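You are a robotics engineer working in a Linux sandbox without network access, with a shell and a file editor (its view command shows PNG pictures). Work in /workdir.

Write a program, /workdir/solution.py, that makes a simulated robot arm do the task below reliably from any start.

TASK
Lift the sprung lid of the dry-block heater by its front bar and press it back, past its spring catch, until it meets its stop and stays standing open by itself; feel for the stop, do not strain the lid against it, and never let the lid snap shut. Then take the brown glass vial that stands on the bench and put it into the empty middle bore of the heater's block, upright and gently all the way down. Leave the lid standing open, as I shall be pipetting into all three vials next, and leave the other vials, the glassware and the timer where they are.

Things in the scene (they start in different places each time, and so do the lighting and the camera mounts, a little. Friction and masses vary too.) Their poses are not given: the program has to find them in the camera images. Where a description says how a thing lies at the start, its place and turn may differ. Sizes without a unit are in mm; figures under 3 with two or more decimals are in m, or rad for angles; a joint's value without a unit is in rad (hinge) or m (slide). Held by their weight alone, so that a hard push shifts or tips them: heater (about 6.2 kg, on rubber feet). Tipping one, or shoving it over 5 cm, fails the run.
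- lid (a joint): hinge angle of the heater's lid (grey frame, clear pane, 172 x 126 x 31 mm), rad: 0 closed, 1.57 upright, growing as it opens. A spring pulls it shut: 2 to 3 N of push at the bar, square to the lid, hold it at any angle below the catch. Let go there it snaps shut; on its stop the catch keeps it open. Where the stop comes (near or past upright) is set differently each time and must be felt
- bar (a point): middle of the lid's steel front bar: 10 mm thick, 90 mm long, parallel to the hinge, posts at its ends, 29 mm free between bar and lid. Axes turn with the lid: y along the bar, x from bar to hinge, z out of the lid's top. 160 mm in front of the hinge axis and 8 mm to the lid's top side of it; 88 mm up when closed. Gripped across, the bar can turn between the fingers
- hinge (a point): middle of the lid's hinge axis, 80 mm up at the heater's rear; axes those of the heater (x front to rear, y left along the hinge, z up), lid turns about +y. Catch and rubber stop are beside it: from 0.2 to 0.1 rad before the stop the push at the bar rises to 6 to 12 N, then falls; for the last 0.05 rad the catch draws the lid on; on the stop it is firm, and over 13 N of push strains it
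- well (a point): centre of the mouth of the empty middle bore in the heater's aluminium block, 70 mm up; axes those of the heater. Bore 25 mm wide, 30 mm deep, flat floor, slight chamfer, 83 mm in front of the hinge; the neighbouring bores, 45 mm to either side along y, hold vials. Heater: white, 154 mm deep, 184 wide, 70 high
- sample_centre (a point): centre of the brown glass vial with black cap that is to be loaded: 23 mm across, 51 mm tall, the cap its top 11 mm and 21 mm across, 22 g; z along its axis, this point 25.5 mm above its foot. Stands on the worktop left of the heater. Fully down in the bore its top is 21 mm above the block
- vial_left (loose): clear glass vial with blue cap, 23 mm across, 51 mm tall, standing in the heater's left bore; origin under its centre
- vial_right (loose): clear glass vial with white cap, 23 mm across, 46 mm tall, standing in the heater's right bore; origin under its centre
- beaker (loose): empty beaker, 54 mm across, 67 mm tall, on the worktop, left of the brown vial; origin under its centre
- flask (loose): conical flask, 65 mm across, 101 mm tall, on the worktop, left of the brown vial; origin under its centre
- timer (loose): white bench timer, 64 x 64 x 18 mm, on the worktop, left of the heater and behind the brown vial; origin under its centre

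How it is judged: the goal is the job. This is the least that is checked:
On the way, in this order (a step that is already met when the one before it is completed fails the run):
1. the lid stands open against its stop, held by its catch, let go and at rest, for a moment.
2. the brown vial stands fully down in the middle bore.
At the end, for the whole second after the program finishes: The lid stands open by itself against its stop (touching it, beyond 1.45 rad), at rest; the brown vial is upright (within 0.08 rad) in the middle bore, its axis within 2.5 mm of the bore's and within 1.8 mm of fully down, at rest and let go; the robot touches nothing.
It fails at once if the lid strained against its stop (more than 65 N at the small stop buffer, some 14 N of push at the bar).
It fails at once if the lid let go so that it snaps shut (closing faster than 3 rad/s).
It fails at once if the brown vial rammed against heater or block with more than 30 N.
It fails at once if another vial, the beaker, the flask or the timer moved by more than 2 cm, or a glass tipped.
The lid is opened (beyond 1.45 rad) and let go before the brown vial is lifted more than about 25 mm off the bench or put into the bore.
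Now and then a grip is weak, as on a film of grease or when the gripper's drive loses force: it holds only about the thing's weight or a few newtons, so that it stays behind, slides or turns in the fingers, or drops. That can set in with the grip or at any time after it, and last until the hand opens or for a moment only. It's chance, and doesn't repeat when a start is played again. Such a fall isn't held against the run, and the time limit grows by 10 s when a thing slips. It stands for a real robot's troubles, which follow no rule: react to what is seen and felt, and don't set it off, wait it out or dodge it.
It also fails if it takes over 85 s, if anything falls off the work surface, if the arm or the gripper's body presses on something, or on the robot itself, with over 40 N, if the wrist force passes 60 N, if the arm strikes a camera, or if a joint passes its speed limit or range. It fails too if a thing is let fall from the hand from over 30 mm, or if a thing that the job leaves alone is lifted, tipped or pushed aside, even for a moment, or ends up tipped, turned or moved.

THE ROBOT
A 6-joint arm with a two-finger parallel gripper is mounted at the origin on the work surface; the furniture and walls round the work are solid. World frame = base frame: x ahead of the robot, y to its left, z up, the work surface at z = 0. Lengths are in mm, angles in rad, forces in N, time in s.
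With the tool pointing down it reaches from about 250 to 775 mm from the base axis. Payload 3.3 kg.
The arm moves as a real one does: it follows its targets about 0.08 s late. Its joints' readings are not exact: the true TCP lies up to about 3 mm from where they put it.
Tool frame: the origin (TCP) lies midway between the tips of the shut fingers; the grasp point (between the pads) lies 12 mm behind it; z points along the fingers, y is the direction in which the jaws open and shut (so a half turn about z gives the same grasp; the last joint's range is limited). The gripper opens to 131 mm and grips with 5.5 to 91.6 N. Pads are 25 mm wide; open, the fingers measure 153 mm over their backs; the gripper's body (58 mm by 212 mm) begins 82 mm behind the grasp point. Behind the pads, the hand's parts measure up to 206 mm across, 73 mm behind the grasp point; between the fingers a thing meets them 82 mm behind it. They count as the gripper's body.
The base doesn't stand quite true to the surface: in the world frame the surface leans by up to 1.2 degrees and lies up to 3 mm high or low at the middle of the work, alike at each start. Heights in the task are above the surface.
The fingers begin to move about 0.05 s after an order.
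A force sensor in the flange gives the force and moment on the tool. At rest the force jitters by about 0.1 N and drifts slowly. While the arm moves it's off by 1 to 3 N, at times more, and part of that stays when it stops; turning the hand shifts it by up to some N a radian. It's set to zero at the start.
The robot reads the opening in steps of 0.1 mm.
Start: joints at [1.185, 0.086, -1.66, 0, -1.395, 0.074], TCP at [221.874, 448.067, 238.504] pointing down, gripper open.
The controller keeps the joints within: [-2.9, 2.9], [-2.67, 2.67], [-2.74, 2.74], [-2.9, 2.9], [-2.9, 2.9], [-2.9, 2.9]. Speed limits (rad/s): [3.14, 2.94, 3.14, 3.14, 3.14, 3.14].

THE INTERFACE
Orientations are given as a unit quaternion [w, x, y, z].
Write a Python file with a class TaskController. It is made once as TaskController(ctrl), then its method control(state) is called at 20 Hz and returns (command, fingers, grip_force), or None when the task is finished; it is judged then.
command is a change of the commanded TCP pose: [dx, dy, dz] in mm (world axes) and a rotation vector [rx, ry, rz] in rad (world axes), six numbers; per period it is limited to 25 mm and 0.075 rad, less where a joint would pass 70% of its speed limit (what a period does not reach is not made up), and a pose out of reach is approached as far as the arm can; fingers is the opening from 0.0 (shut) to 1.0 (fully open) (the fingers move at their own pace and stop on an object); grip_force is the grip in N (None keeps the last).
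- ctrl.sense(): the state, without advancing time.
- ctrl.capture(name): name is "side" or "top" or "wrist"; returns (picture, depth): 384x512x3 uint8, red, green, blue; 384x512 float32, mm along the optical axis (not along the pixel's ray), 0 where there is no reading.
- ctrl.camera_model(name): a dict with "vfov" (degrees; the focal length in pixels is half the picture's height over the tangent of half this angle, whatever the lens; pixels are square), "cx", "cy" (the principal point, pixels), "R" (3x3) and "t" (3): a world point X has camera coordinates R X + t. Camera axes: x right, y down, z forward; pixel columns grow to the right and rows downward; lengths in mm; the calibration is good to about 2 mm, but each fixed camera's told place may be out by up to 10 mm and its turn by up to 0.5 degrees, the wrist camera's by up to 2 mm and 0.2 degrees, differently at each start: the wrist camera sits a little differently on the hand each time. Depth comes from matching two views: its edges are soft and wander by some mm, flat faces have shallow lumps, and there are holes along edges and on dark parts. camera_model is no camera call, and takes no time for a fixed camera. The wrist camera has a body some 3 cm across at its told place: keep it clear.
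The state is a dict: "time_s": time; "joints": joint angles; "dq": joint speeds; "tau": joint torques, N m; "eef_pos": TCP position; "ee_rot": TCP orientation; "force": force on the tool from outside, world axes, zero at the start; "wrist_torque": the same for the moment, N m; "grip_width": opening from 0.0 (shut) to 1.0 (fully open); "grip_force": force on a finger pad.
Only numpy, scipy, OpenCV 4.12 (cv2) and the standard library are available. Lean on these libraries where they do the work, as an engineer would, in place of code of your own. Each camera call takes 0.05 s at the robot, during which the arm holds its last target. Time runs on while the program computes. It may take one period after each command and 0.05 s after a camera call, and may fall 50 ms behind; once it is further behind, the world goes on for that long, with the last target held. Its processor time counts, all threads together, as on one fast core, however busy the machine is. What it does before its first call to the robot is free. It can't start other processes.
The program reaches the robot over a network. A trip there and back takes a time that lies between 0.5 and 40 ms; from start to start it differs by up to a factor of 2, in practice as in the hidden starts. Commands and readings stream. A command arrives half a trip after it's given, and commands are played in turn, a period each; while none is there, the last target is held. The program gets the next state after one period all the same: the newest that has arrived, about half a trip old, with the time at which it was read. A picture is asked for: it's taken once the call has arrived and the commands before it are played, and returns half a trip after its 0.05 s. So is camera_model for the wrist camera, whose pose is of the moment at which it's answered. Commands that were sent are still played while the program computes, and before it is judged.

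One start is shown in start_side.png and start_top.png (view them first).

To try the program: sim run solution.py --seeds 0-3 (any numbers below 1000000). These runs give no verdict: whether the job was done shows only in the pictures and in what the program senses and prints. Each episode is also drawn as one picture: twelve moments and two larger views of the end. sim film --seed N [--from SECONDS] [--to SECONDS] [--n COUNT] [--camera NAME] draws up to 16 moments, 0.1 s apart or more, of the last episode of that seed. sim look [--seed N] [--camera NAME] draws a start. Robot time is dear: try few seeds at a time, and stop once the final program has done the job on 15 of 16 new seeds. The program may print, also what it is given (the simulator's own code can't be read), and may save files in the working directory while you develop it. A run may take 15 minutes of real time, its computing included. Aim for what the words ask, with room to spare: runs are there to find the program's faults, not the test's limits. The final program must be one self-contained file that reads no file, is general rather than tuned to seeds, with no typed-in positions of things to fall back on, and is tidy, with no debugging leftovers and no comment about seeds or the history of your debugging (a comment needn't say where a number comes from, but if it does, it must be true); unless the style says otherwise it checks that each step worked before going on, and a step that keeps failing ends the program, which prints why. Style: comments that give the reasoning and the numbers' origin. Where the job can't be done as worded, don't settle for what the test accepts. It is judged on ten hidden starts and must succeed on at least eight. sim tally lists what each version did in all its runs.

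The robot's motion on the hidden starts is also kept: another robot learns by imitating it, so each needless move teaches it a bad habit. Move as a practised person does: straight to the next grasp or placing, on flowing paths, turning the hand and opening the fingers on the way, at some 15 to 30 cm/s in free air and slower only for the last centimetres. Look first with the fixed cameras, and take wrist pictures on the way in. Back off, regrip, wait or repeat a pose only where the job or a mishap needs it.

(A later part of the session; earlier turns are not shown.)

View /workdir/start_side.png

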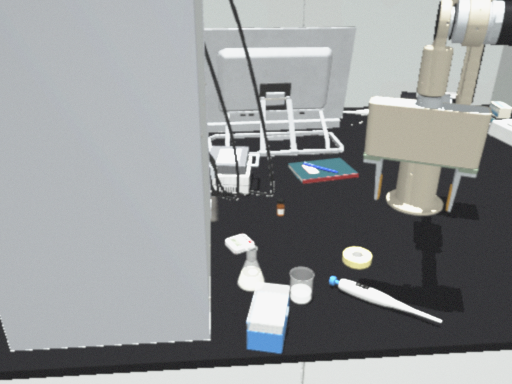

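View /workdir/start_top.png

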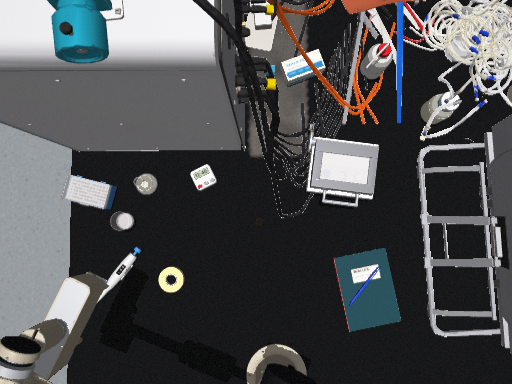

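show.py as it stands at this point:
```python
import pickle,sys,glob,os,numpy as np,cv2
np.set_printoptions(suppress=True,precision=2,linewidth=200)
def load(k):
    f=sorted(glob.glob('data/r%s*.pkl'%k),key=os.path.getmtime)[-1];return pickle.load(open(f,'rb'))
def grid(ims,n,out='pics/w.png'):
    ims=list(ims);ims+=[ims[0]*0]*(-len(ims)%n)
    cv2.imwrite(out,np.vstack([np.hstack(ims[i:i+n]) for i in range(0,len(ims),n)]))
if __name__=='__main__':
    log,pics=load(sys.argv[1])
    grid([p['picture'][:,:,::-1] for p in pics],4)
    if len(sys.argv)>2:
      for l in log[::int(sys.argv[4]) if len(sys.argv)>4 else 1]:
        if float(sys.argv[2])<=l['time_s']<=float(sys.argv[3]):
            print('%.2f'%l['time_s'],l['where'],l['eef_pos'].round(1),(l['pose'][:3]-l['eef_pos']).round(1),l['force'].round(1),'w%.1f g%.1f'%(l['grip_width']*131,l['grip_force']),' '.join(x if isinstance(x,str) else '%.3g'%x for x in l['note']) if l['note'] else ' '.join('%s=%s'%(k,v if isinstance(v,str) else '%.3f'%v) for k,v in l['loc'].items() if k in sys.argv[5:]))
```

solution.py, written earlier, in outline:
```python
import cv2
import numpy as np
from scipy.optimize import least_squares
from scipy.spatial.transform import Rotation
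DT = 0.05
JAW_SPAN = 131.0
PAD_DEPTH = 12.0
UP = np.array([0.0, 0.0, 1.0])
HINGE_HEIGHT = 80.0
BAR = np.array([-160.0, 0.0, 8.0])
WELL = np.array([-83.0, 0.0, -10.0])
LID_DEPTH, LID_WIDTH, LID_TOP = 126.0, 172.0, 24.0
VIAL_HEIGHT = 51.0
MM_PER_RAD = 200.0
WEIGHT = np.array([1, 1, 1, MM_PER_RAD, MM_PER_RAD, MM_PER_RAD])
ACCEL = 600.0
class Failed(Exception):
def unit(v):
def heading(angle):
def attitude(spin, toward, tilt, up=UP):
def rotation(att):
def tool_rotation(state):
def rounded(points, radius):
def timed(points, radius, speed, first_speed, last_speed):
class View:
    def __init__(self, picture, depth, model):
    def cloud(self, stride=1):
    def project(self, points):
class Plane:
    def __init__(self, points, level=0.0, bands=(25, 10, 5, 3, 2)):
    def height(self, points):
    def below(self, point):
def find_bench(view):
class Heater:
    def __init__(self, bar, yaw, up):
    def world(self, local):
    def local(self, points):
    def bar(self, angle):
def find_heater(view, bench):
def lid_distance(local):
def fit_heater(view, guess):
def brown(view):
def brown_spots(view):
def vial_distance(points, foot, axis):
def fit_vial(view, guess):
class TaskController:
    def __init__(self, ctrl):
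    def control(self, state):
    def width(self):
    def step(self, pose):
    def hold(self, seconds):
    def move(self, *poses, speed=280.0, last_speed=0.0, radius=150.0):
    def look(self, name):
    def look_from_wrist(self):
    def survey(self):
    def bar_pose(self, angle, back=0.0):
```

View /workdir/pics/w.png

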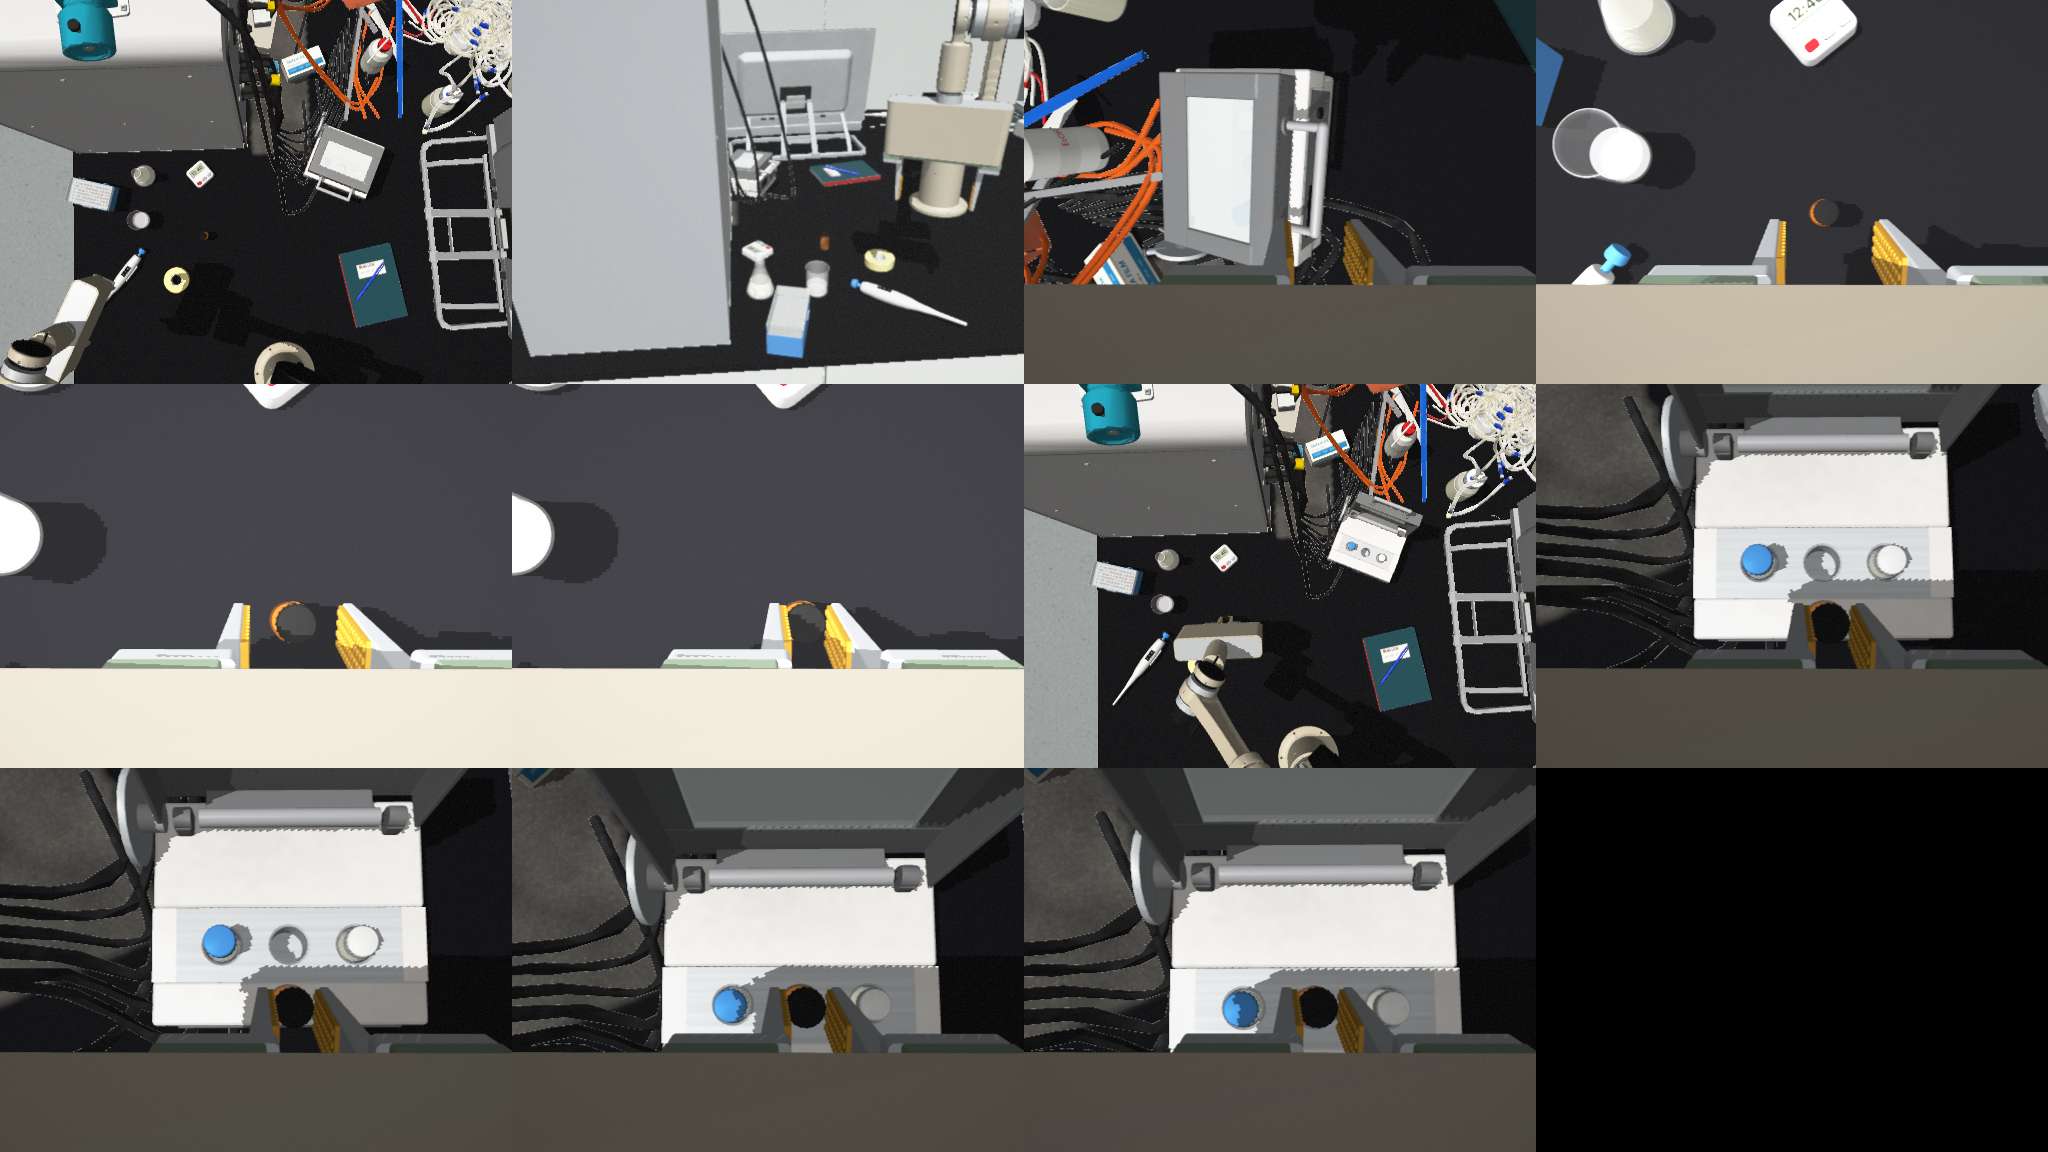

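```bash
cd /workdir; cat > t2.py <<'E'
from solution import *
from show import *
log,pics=load('')
out=[]
for i in (7,8):
    p=pics[i];v=View(p['picture'],p['depth'],p['model']);h=Heater(*p['heater'])
    P=v.cloud(2);L=h.local(P);pl=Plane(P[(abs(L[:,0]+75)<50)&(abs(L[:,1])<85)],h.world(WELL)[2],(8,4,2,1.5));print(pl.up,h.up,pl.height(h.world(WELL)))
    c=pl.below(h.world(WELL))
    g=np.arange(-30,30,.125);X,Y=np.meshgrid(-g,-g,indexing='ij');W=c+X[...,None]*h.x+Y[...,None]*h.y;W[...,2]-=pl.height(W)
    uv=v.project(W).astype('f4')
    out.append(cv2.remap(v.picture,uv,None,cv2.INTER_CUBIC)[...,::-1])
    H=np.where(v.valid,pl.height(v.points),10).astype('f4')
    out.append(cv2.applyColorMap(np.clip((cv2.remap(H,uv,None,cv2.INTER_NEAREST)+35)*6,0,255).astype('u1'),cv2.COLORMAP_JET))
    out.append(cv2.resize(v.picture[205:285,255:335,::-1],None,fx=6,fy=6,interpolation=cv2.INTER_CUBIC))
    d=v.depth[205:285,255:335];c=cv2.applyColorMap(np.clip((d-165)*5,0,255).astype('u1'),cv2.COLORMAP_JET);c[d==0]=0
    out.append(cv2.resize(c,None,fx=6,fy=6,interpolation=cv2.INTER_NEAREST))
for i in (3,4,5):
    p=pics[i];r=180 if i==3 else 205
    out.append(cv2.resize(p['picture'][r:r+80,255:335,::-1],None,fx=6,fy=6,interpolation=cv2.INTER_CUBIC))
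    d=p['depth'][r:r+80,255:335];c=cv2.applyColorMap(np.clip((d-(265 if i==3 else 165))*4,0,255).astype('u1'),cv2.COLORMAP_JET);c[d==0]=0
    out.append(cv2.resize(c,None,fx=6,fy=6,interpolation=cv2.INTER_NEAREST))
grid(out,4,'pics/z.png')
E
python3 t2.py; python3 show.py '' 13.6 14.4;python3 show.py '' 25.9 28
```

View /workdir/pics/z.png

```text
[-0.  0.  1.] [-0.  0.  1.] 0.7971491850332768
[-0.  0.  1.] [-0.  0.  1.] 0.757604858312618
13.64 hold [ 669.5 -212.3  235.7] [-1.9 -1.8 -4.2] [-3.8  8.1  2.9] w9.4 g20.0 
13.69 hold [ 669.5 -212.3  235.7] [-1.9 -1.8 -4.1] [-3.9  7.9  3.1] w9.4 g20.0 
13.74 hold [ 669.5 -212.4  235.7] [-1.9 -1.8 -4.1] [-3.9  8.1  3. ] w9.4 g20.0 
13.79 hold [ 669.5 -212.4  235.7] [-1.9 -1.8 -4.1] [-3.6  5.8  1.7] w9.8 g5.0 
13.84 hold [ 669.4 -212.9  235.6] [-1.8 -1.3 -4.1] [-2.3  0.6  0.2] w15.9 g0.0 
13.89 hold [ 669.2 -213.4  235.4] [-1.6 -0.8 -3.9] [-2.4  0.8  0.2] w25.5 g0.0 
13.94 hold [ 669.  -213.8  235. ] [-1.4 -0.3 -3.4] [-2.   1.  -0.2] w31.1 g0.0 
13.99 hold [ 668.9 -214.   234.4] [-1.3 -0.1 -2.9] [-2.3  1.  -0.2] w33.0 g0.0 
14.04 hold [ 668.8 -214.2  233.9] [-1.2 -0.  -2.4] [-2.3  1.1 -0.3] w33.6 g0.0 
14.09 hold [ 668.8 -214.2  233.5] [-1.2  0.  -1.9] [-1.8  0.8 -0.2] w33.8 g0.0 
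14.14 hold [ 668.8 -214.2  233.2] [-1.2  0.1 -1.6] [-1.8  1.2  0.1] w34.0 g0.0 
14.19 move [ 668.6 -214.2  232.9] [-1.2  0.  -0.2] [-2.1  1.1  0.1] w34.0 g0.0 
14.24 move [ 668.4 -214.2  232.8] [-1.3  0.1  1.9] [-2.   1.1 -0.3] w34.0 g0.0 
14.29 move [ 668.3 -214.1  232.7] [-1.8  0.2  5.6] [-1.8  1.  -0.5] w34.4 g0.0 
14.34 move [ 667.7 -214.   232.6] [-2.3  0.2 10.8] [-1.5  1.4 -0.8] w39.9 g0.0 
14.39 move [ 666.7 -213.7  232.8] [-3.2  0.1 17.2] [-1.8  0.5 -0.8] w43.3 g0.0 
25.90  [ 568.2 -170.6  117.2] [-0.3 -0.6 -2. ] [-1.3 -1.  -0.1] w20.6 g20.0 
25.95  [ 568.2 -170.6  116.7] [-0.2 -0.6 -2. ] [-1.4 -0.5 -0.2] w20.6 g20.0 
26.00  [ 568.2 -170.7  116.2] [-0.2 -0.6 -2. ] [-1.3 -0.6  0.2] w20.6 g20.0 
26.05  [ 568.1 -170.8  115.7] [-0.2 -0.5 -2. ] [-1.4 -0.4  0.2] w20.6 g20.0 
26.10  [ 568.1 -170.8  115.2] [-0.2 -0.4 -2. ] [-1.6 -0.8  0.8] w20.6 g20.0 
26.15  [ 568.4 -171.   115. ] [-0.4 -0.3 -2.3] [-2.3 -0.8  4.7] w20.8 g20.0 
26.20 hold [ 568.8 -171.1  115. ] [-0.8 -0.1 -2.3] [-2.8 -0.9  6.3] w20.8 g20.0 
26.25 hold [ 569.1 -171.3  114.9] [-1.1  0.1 -2.2] [-3.7 -1.   8.4] w20.8 g20.0 
26.30 hold [ 569.4 -171.4  114.9] [-1.4  0.1 -2.2] [-3.9 -0.9  9.7] w20.8 g20.0 
26.35 hold [ 569.5 -171.4  114.9] [-1.5  0.2 -2.2] [-3.9 -0.9  9.7] w20.8 g20.0 
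26.40 hold [ 569.5 -171.4  114.9] [-1.5  0.2 -2.2] [-4.1 -0.8  9.5] w20.8 g20.0 
26.45 hold [ 569.5 -171.4  114.9] [-1.5  0.2 -2.2] [-4.1 -1.1  9.6] w20.8 g20.0 
26.50 hold [ 569.5 -171.4  114.9] [-1.5  0.2 -2.2] [-4.  -0.8  9.4] w20.8 g20.0 
26.55 hold [ 569.5 -171.4  114.9] [-1.5  0.2 -2.2] [-4.  -0.9  9.5] w20.8 g20.0 
26.60  [ 569.5 -171.4  114.9] [-1.5  0.2 -2.2] [-4.  -0.9  9.6] w20.8 g20.0
```

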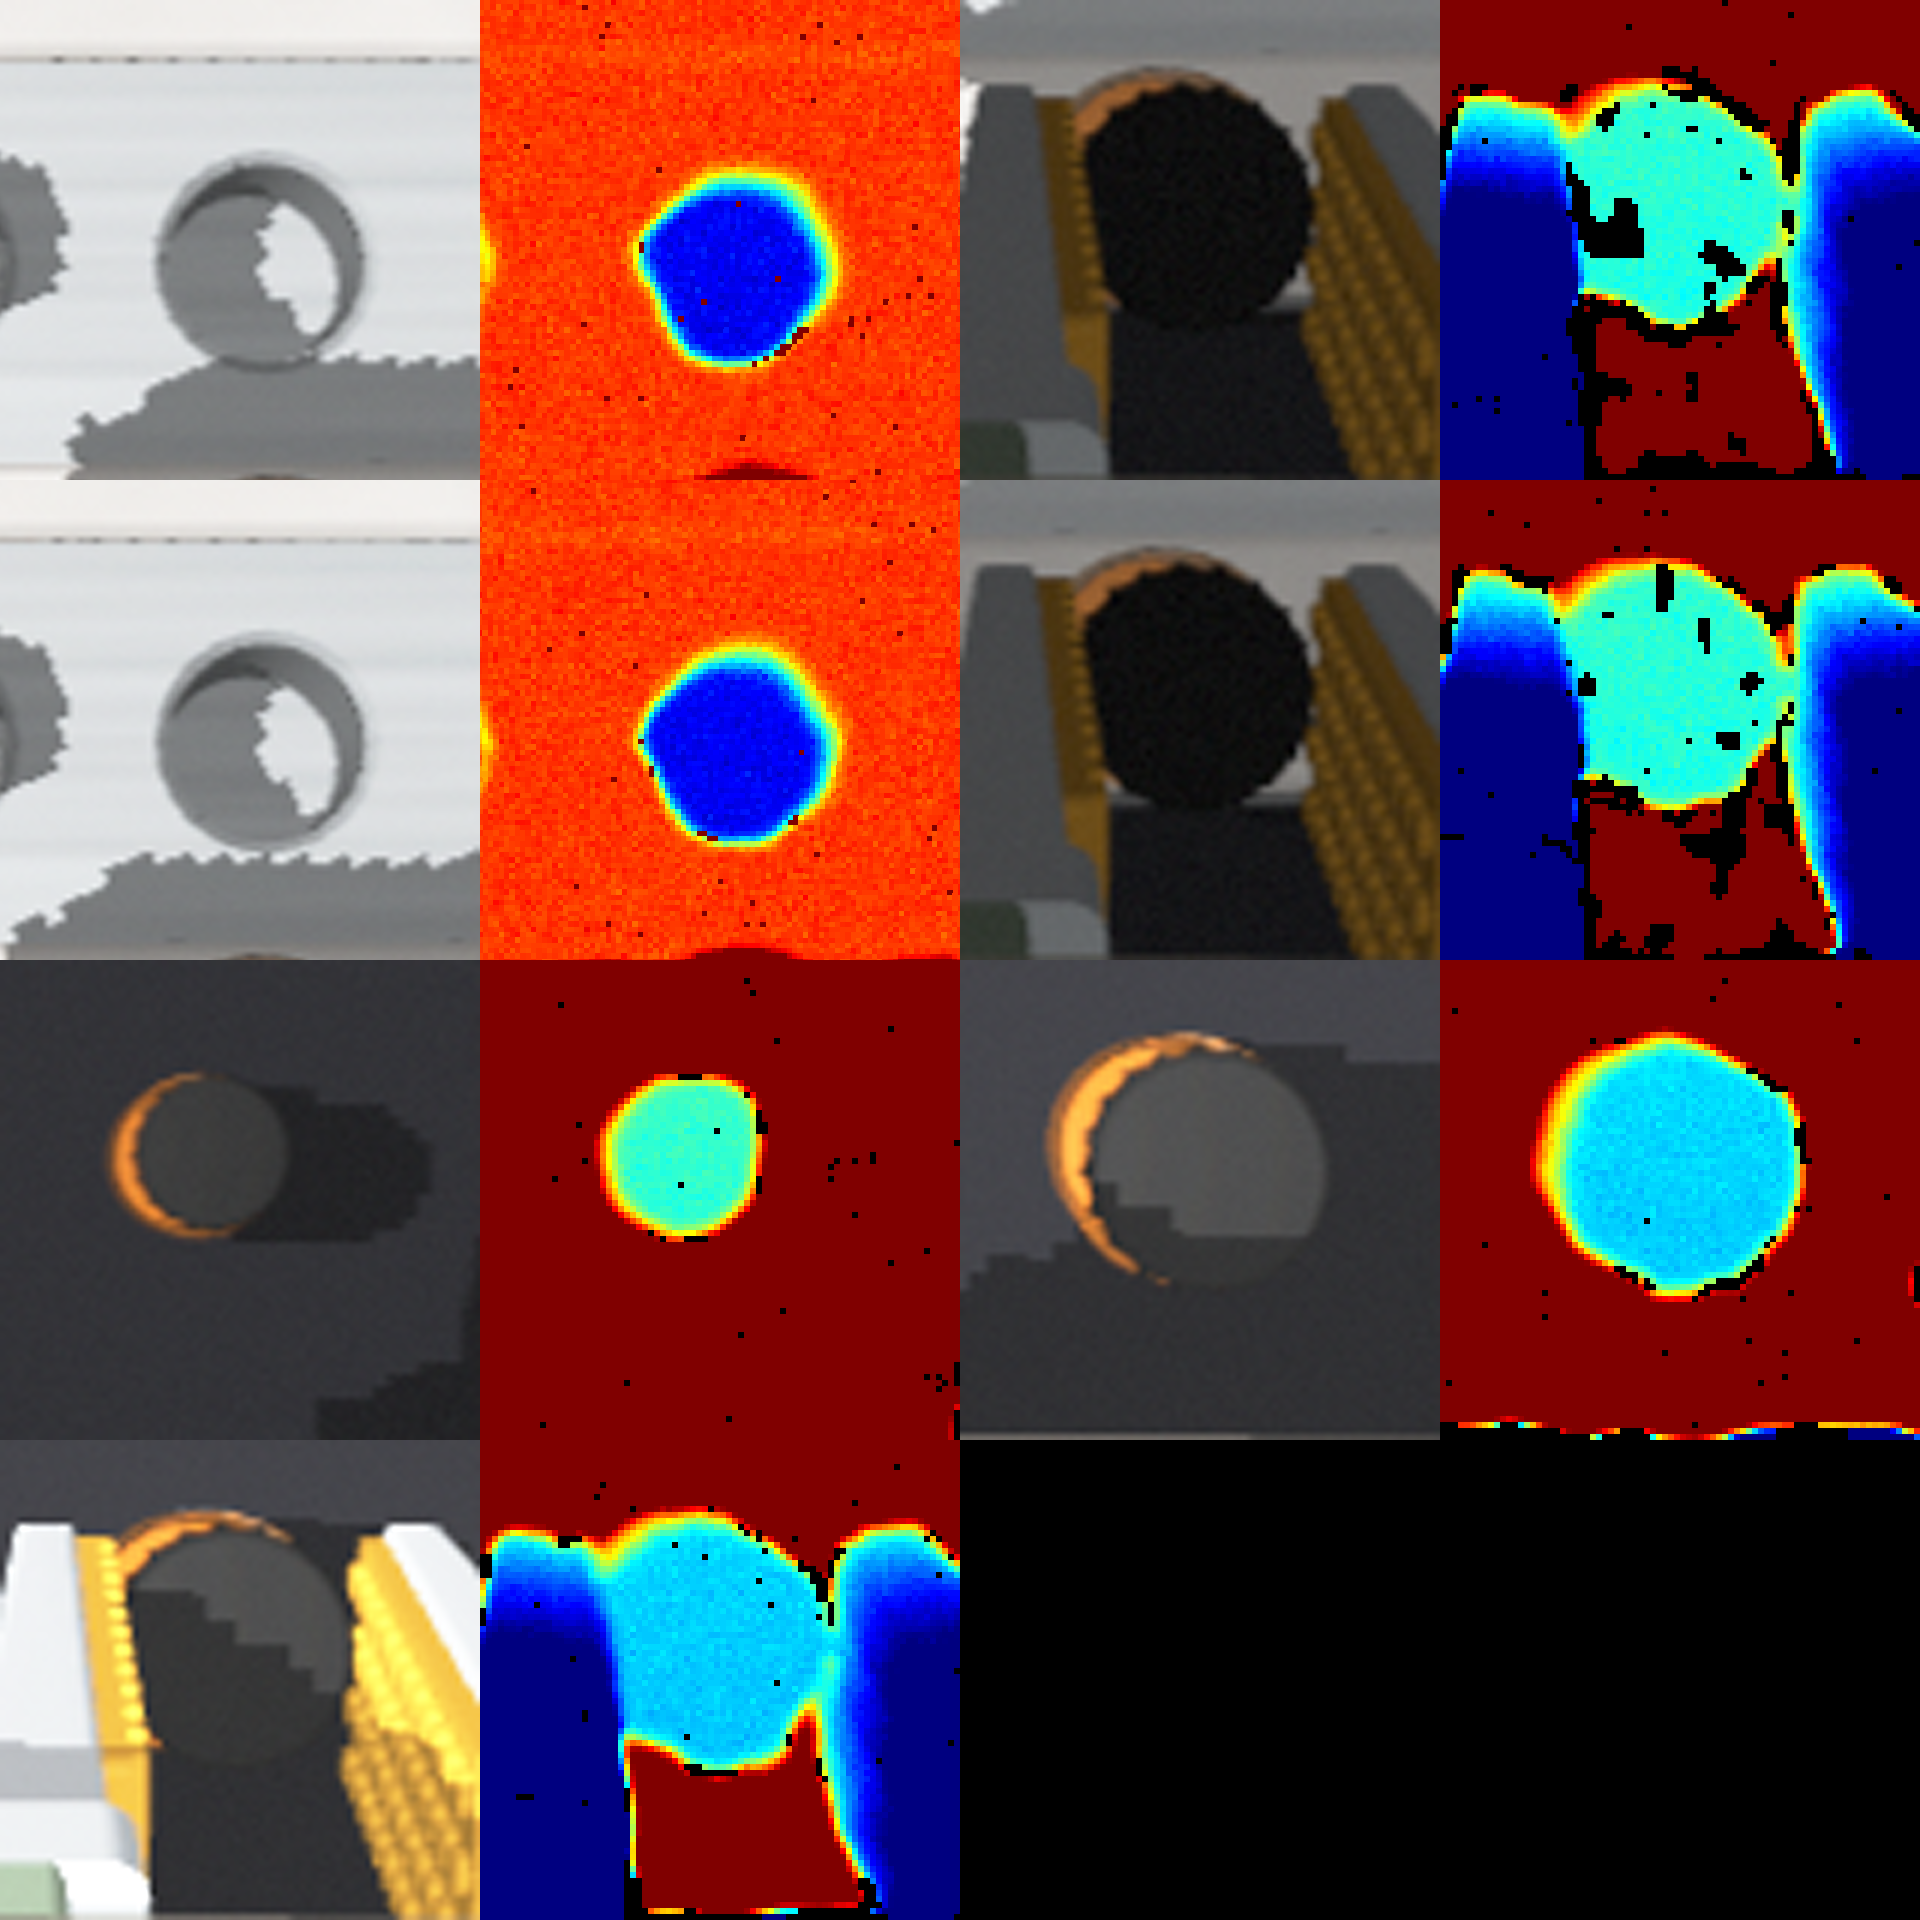

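```bash
cd /workdir; cat > t3.py <<'E'
from solution import *
from show import *
log,pics=load('')
# where is the force sensor?  moment = r x F during rim contact / bar contact
a=[l for l in log if 25.6<l['time_s']<26.05];b=[l for l in log if 26.3<l['time_s']<26.65]
F=np.mean([l['force'] for l in b],0)-np.mean([l['force'] for l in a],0);M=np.mean([l['wrist_torque'] for l in b],0)-np.mean([l['wrist_torque'] for l in a],0)
R=tool_rotation(b[0]);h=Heater(*pics[-1]['heater']);print(F,M*1000,np.std([l['wrist_torque'] for l in b],0)*1000)
for L in(150,180,200,220,250):
    r=L*R.apply(UP)-43*UP;Mf=M*1000-np.cross(r,F);print(L,h.axes@np.array([-Mf[1],Mf[0],0])/F[2])
a=[l for l in log if 13.95<l['time_s']<14.2];b=[l for l in log if 13.4<l['time_s']<13.75]
F=np.mean([l['force'] for l in b],0)-np.mean([l['force'] for l in a],0);M=np.mean([l['wrist_torque'] for l in b],0)-np.mean([l['wrist_torque'] for l in a],0)
R=tool_rotation(b[0]).inv();print(R.apply(F),R.apply(M)*1000)
for k in range(6):
    d=pickle.load(open(f'data/p{k}.pkl','rb'))
    for n in('top','side'):
        v=View(*d[n],d[n+'_m']);P=v.cloud();H=find_bench(v).height(P);P=P[(H>130)&(H<400)&(P[:,0]>300)&(P[:,1]>-130)&(P[:,1]<200)];P=P[np.argsort(P[:,0])];print(n,P[[0,3,10,30]].round().tolist())
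E
python3 t3.py
```

```text
[-2.43 -0.2   9.46] [-239.66 -172.15  -59.13] [5.37 4.09 5.55]
150 [23.71  7.47 -0.07]
180 [21.11 11.01 -0.06]
200 [19.37 13.37 -0.06]
220 [17.64 15.73 -0.06]
250 [15.04 19.28 -0.05]
[-5.6   3.97 -3.79] [ -986.89 -1335.95   -66.67]
top [[462.0, -17.0, 145.0], [467.0, -16.0, 165.0], [476.0, -10.0, 224.0], [526.0, 8.0, 375.0]]
side [[454.0, -83.0, 145.0], [456.0, -93.0, 145.0], [508.0, -124.0, 407.0], [557.0, -19.0, 159.0]]
top [[553.0, 33.0, 223.0], [559.0, 35.0, 211.0], [573.0, 37.0, 280.0], [617.0, 54.0, 396.0]]
side [[462.0, -107.0, 172.0], [466.0, -95.0, 176.0], [509.0, -116.0, 373.0], [562.0, -32.0, 144.0]]
top [[471.0, -4.0, 153.0], [473.0, -3.0, 175.0], [477.0, -1.0, 204.0], [579.0, 18.0, 194.0]]
side [[459.0, -112.0, 160.0], [465.0, -109.0, 154.0], [468.0, -76.0, 176.0], [566.0, -46.0, 160.0]]
top [[467.0, 1.0, 138.0], [523.0, 18.0, 396.0], [569.0, 22.0, 248.0], [603.0, 34.0, 280.0]]
side [[472.0, -117.0, 169.0], [476.0, -110.0, 178.0], [480.0, -67.0, 183.0], [573.0, 5.0, 126.0]]
top [[480.0, 6.0, 212.0], [501.0, 8.0, 302.0], [508.0, 11.0, 306.0], [515.0, 7.0, 153.0]]
side [[458.0, -126.0, 168.0], [465.0, -94.0, 186.0], [468.0, -93.0, 187.0], [561.0, -46.0, 137.0]]
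top [[468.0, 1.0, 191.0], [472.0, 6.0, 231.0], [479.0, 8.0, 243.0], [514.0, 9.0, 321.0]]
side [[489.0, -97.0, 279.0], [562.0, -122.0, 134.0], [569.0, -30.0, 152.0], [598.0, -95.0, 281.0]]
```

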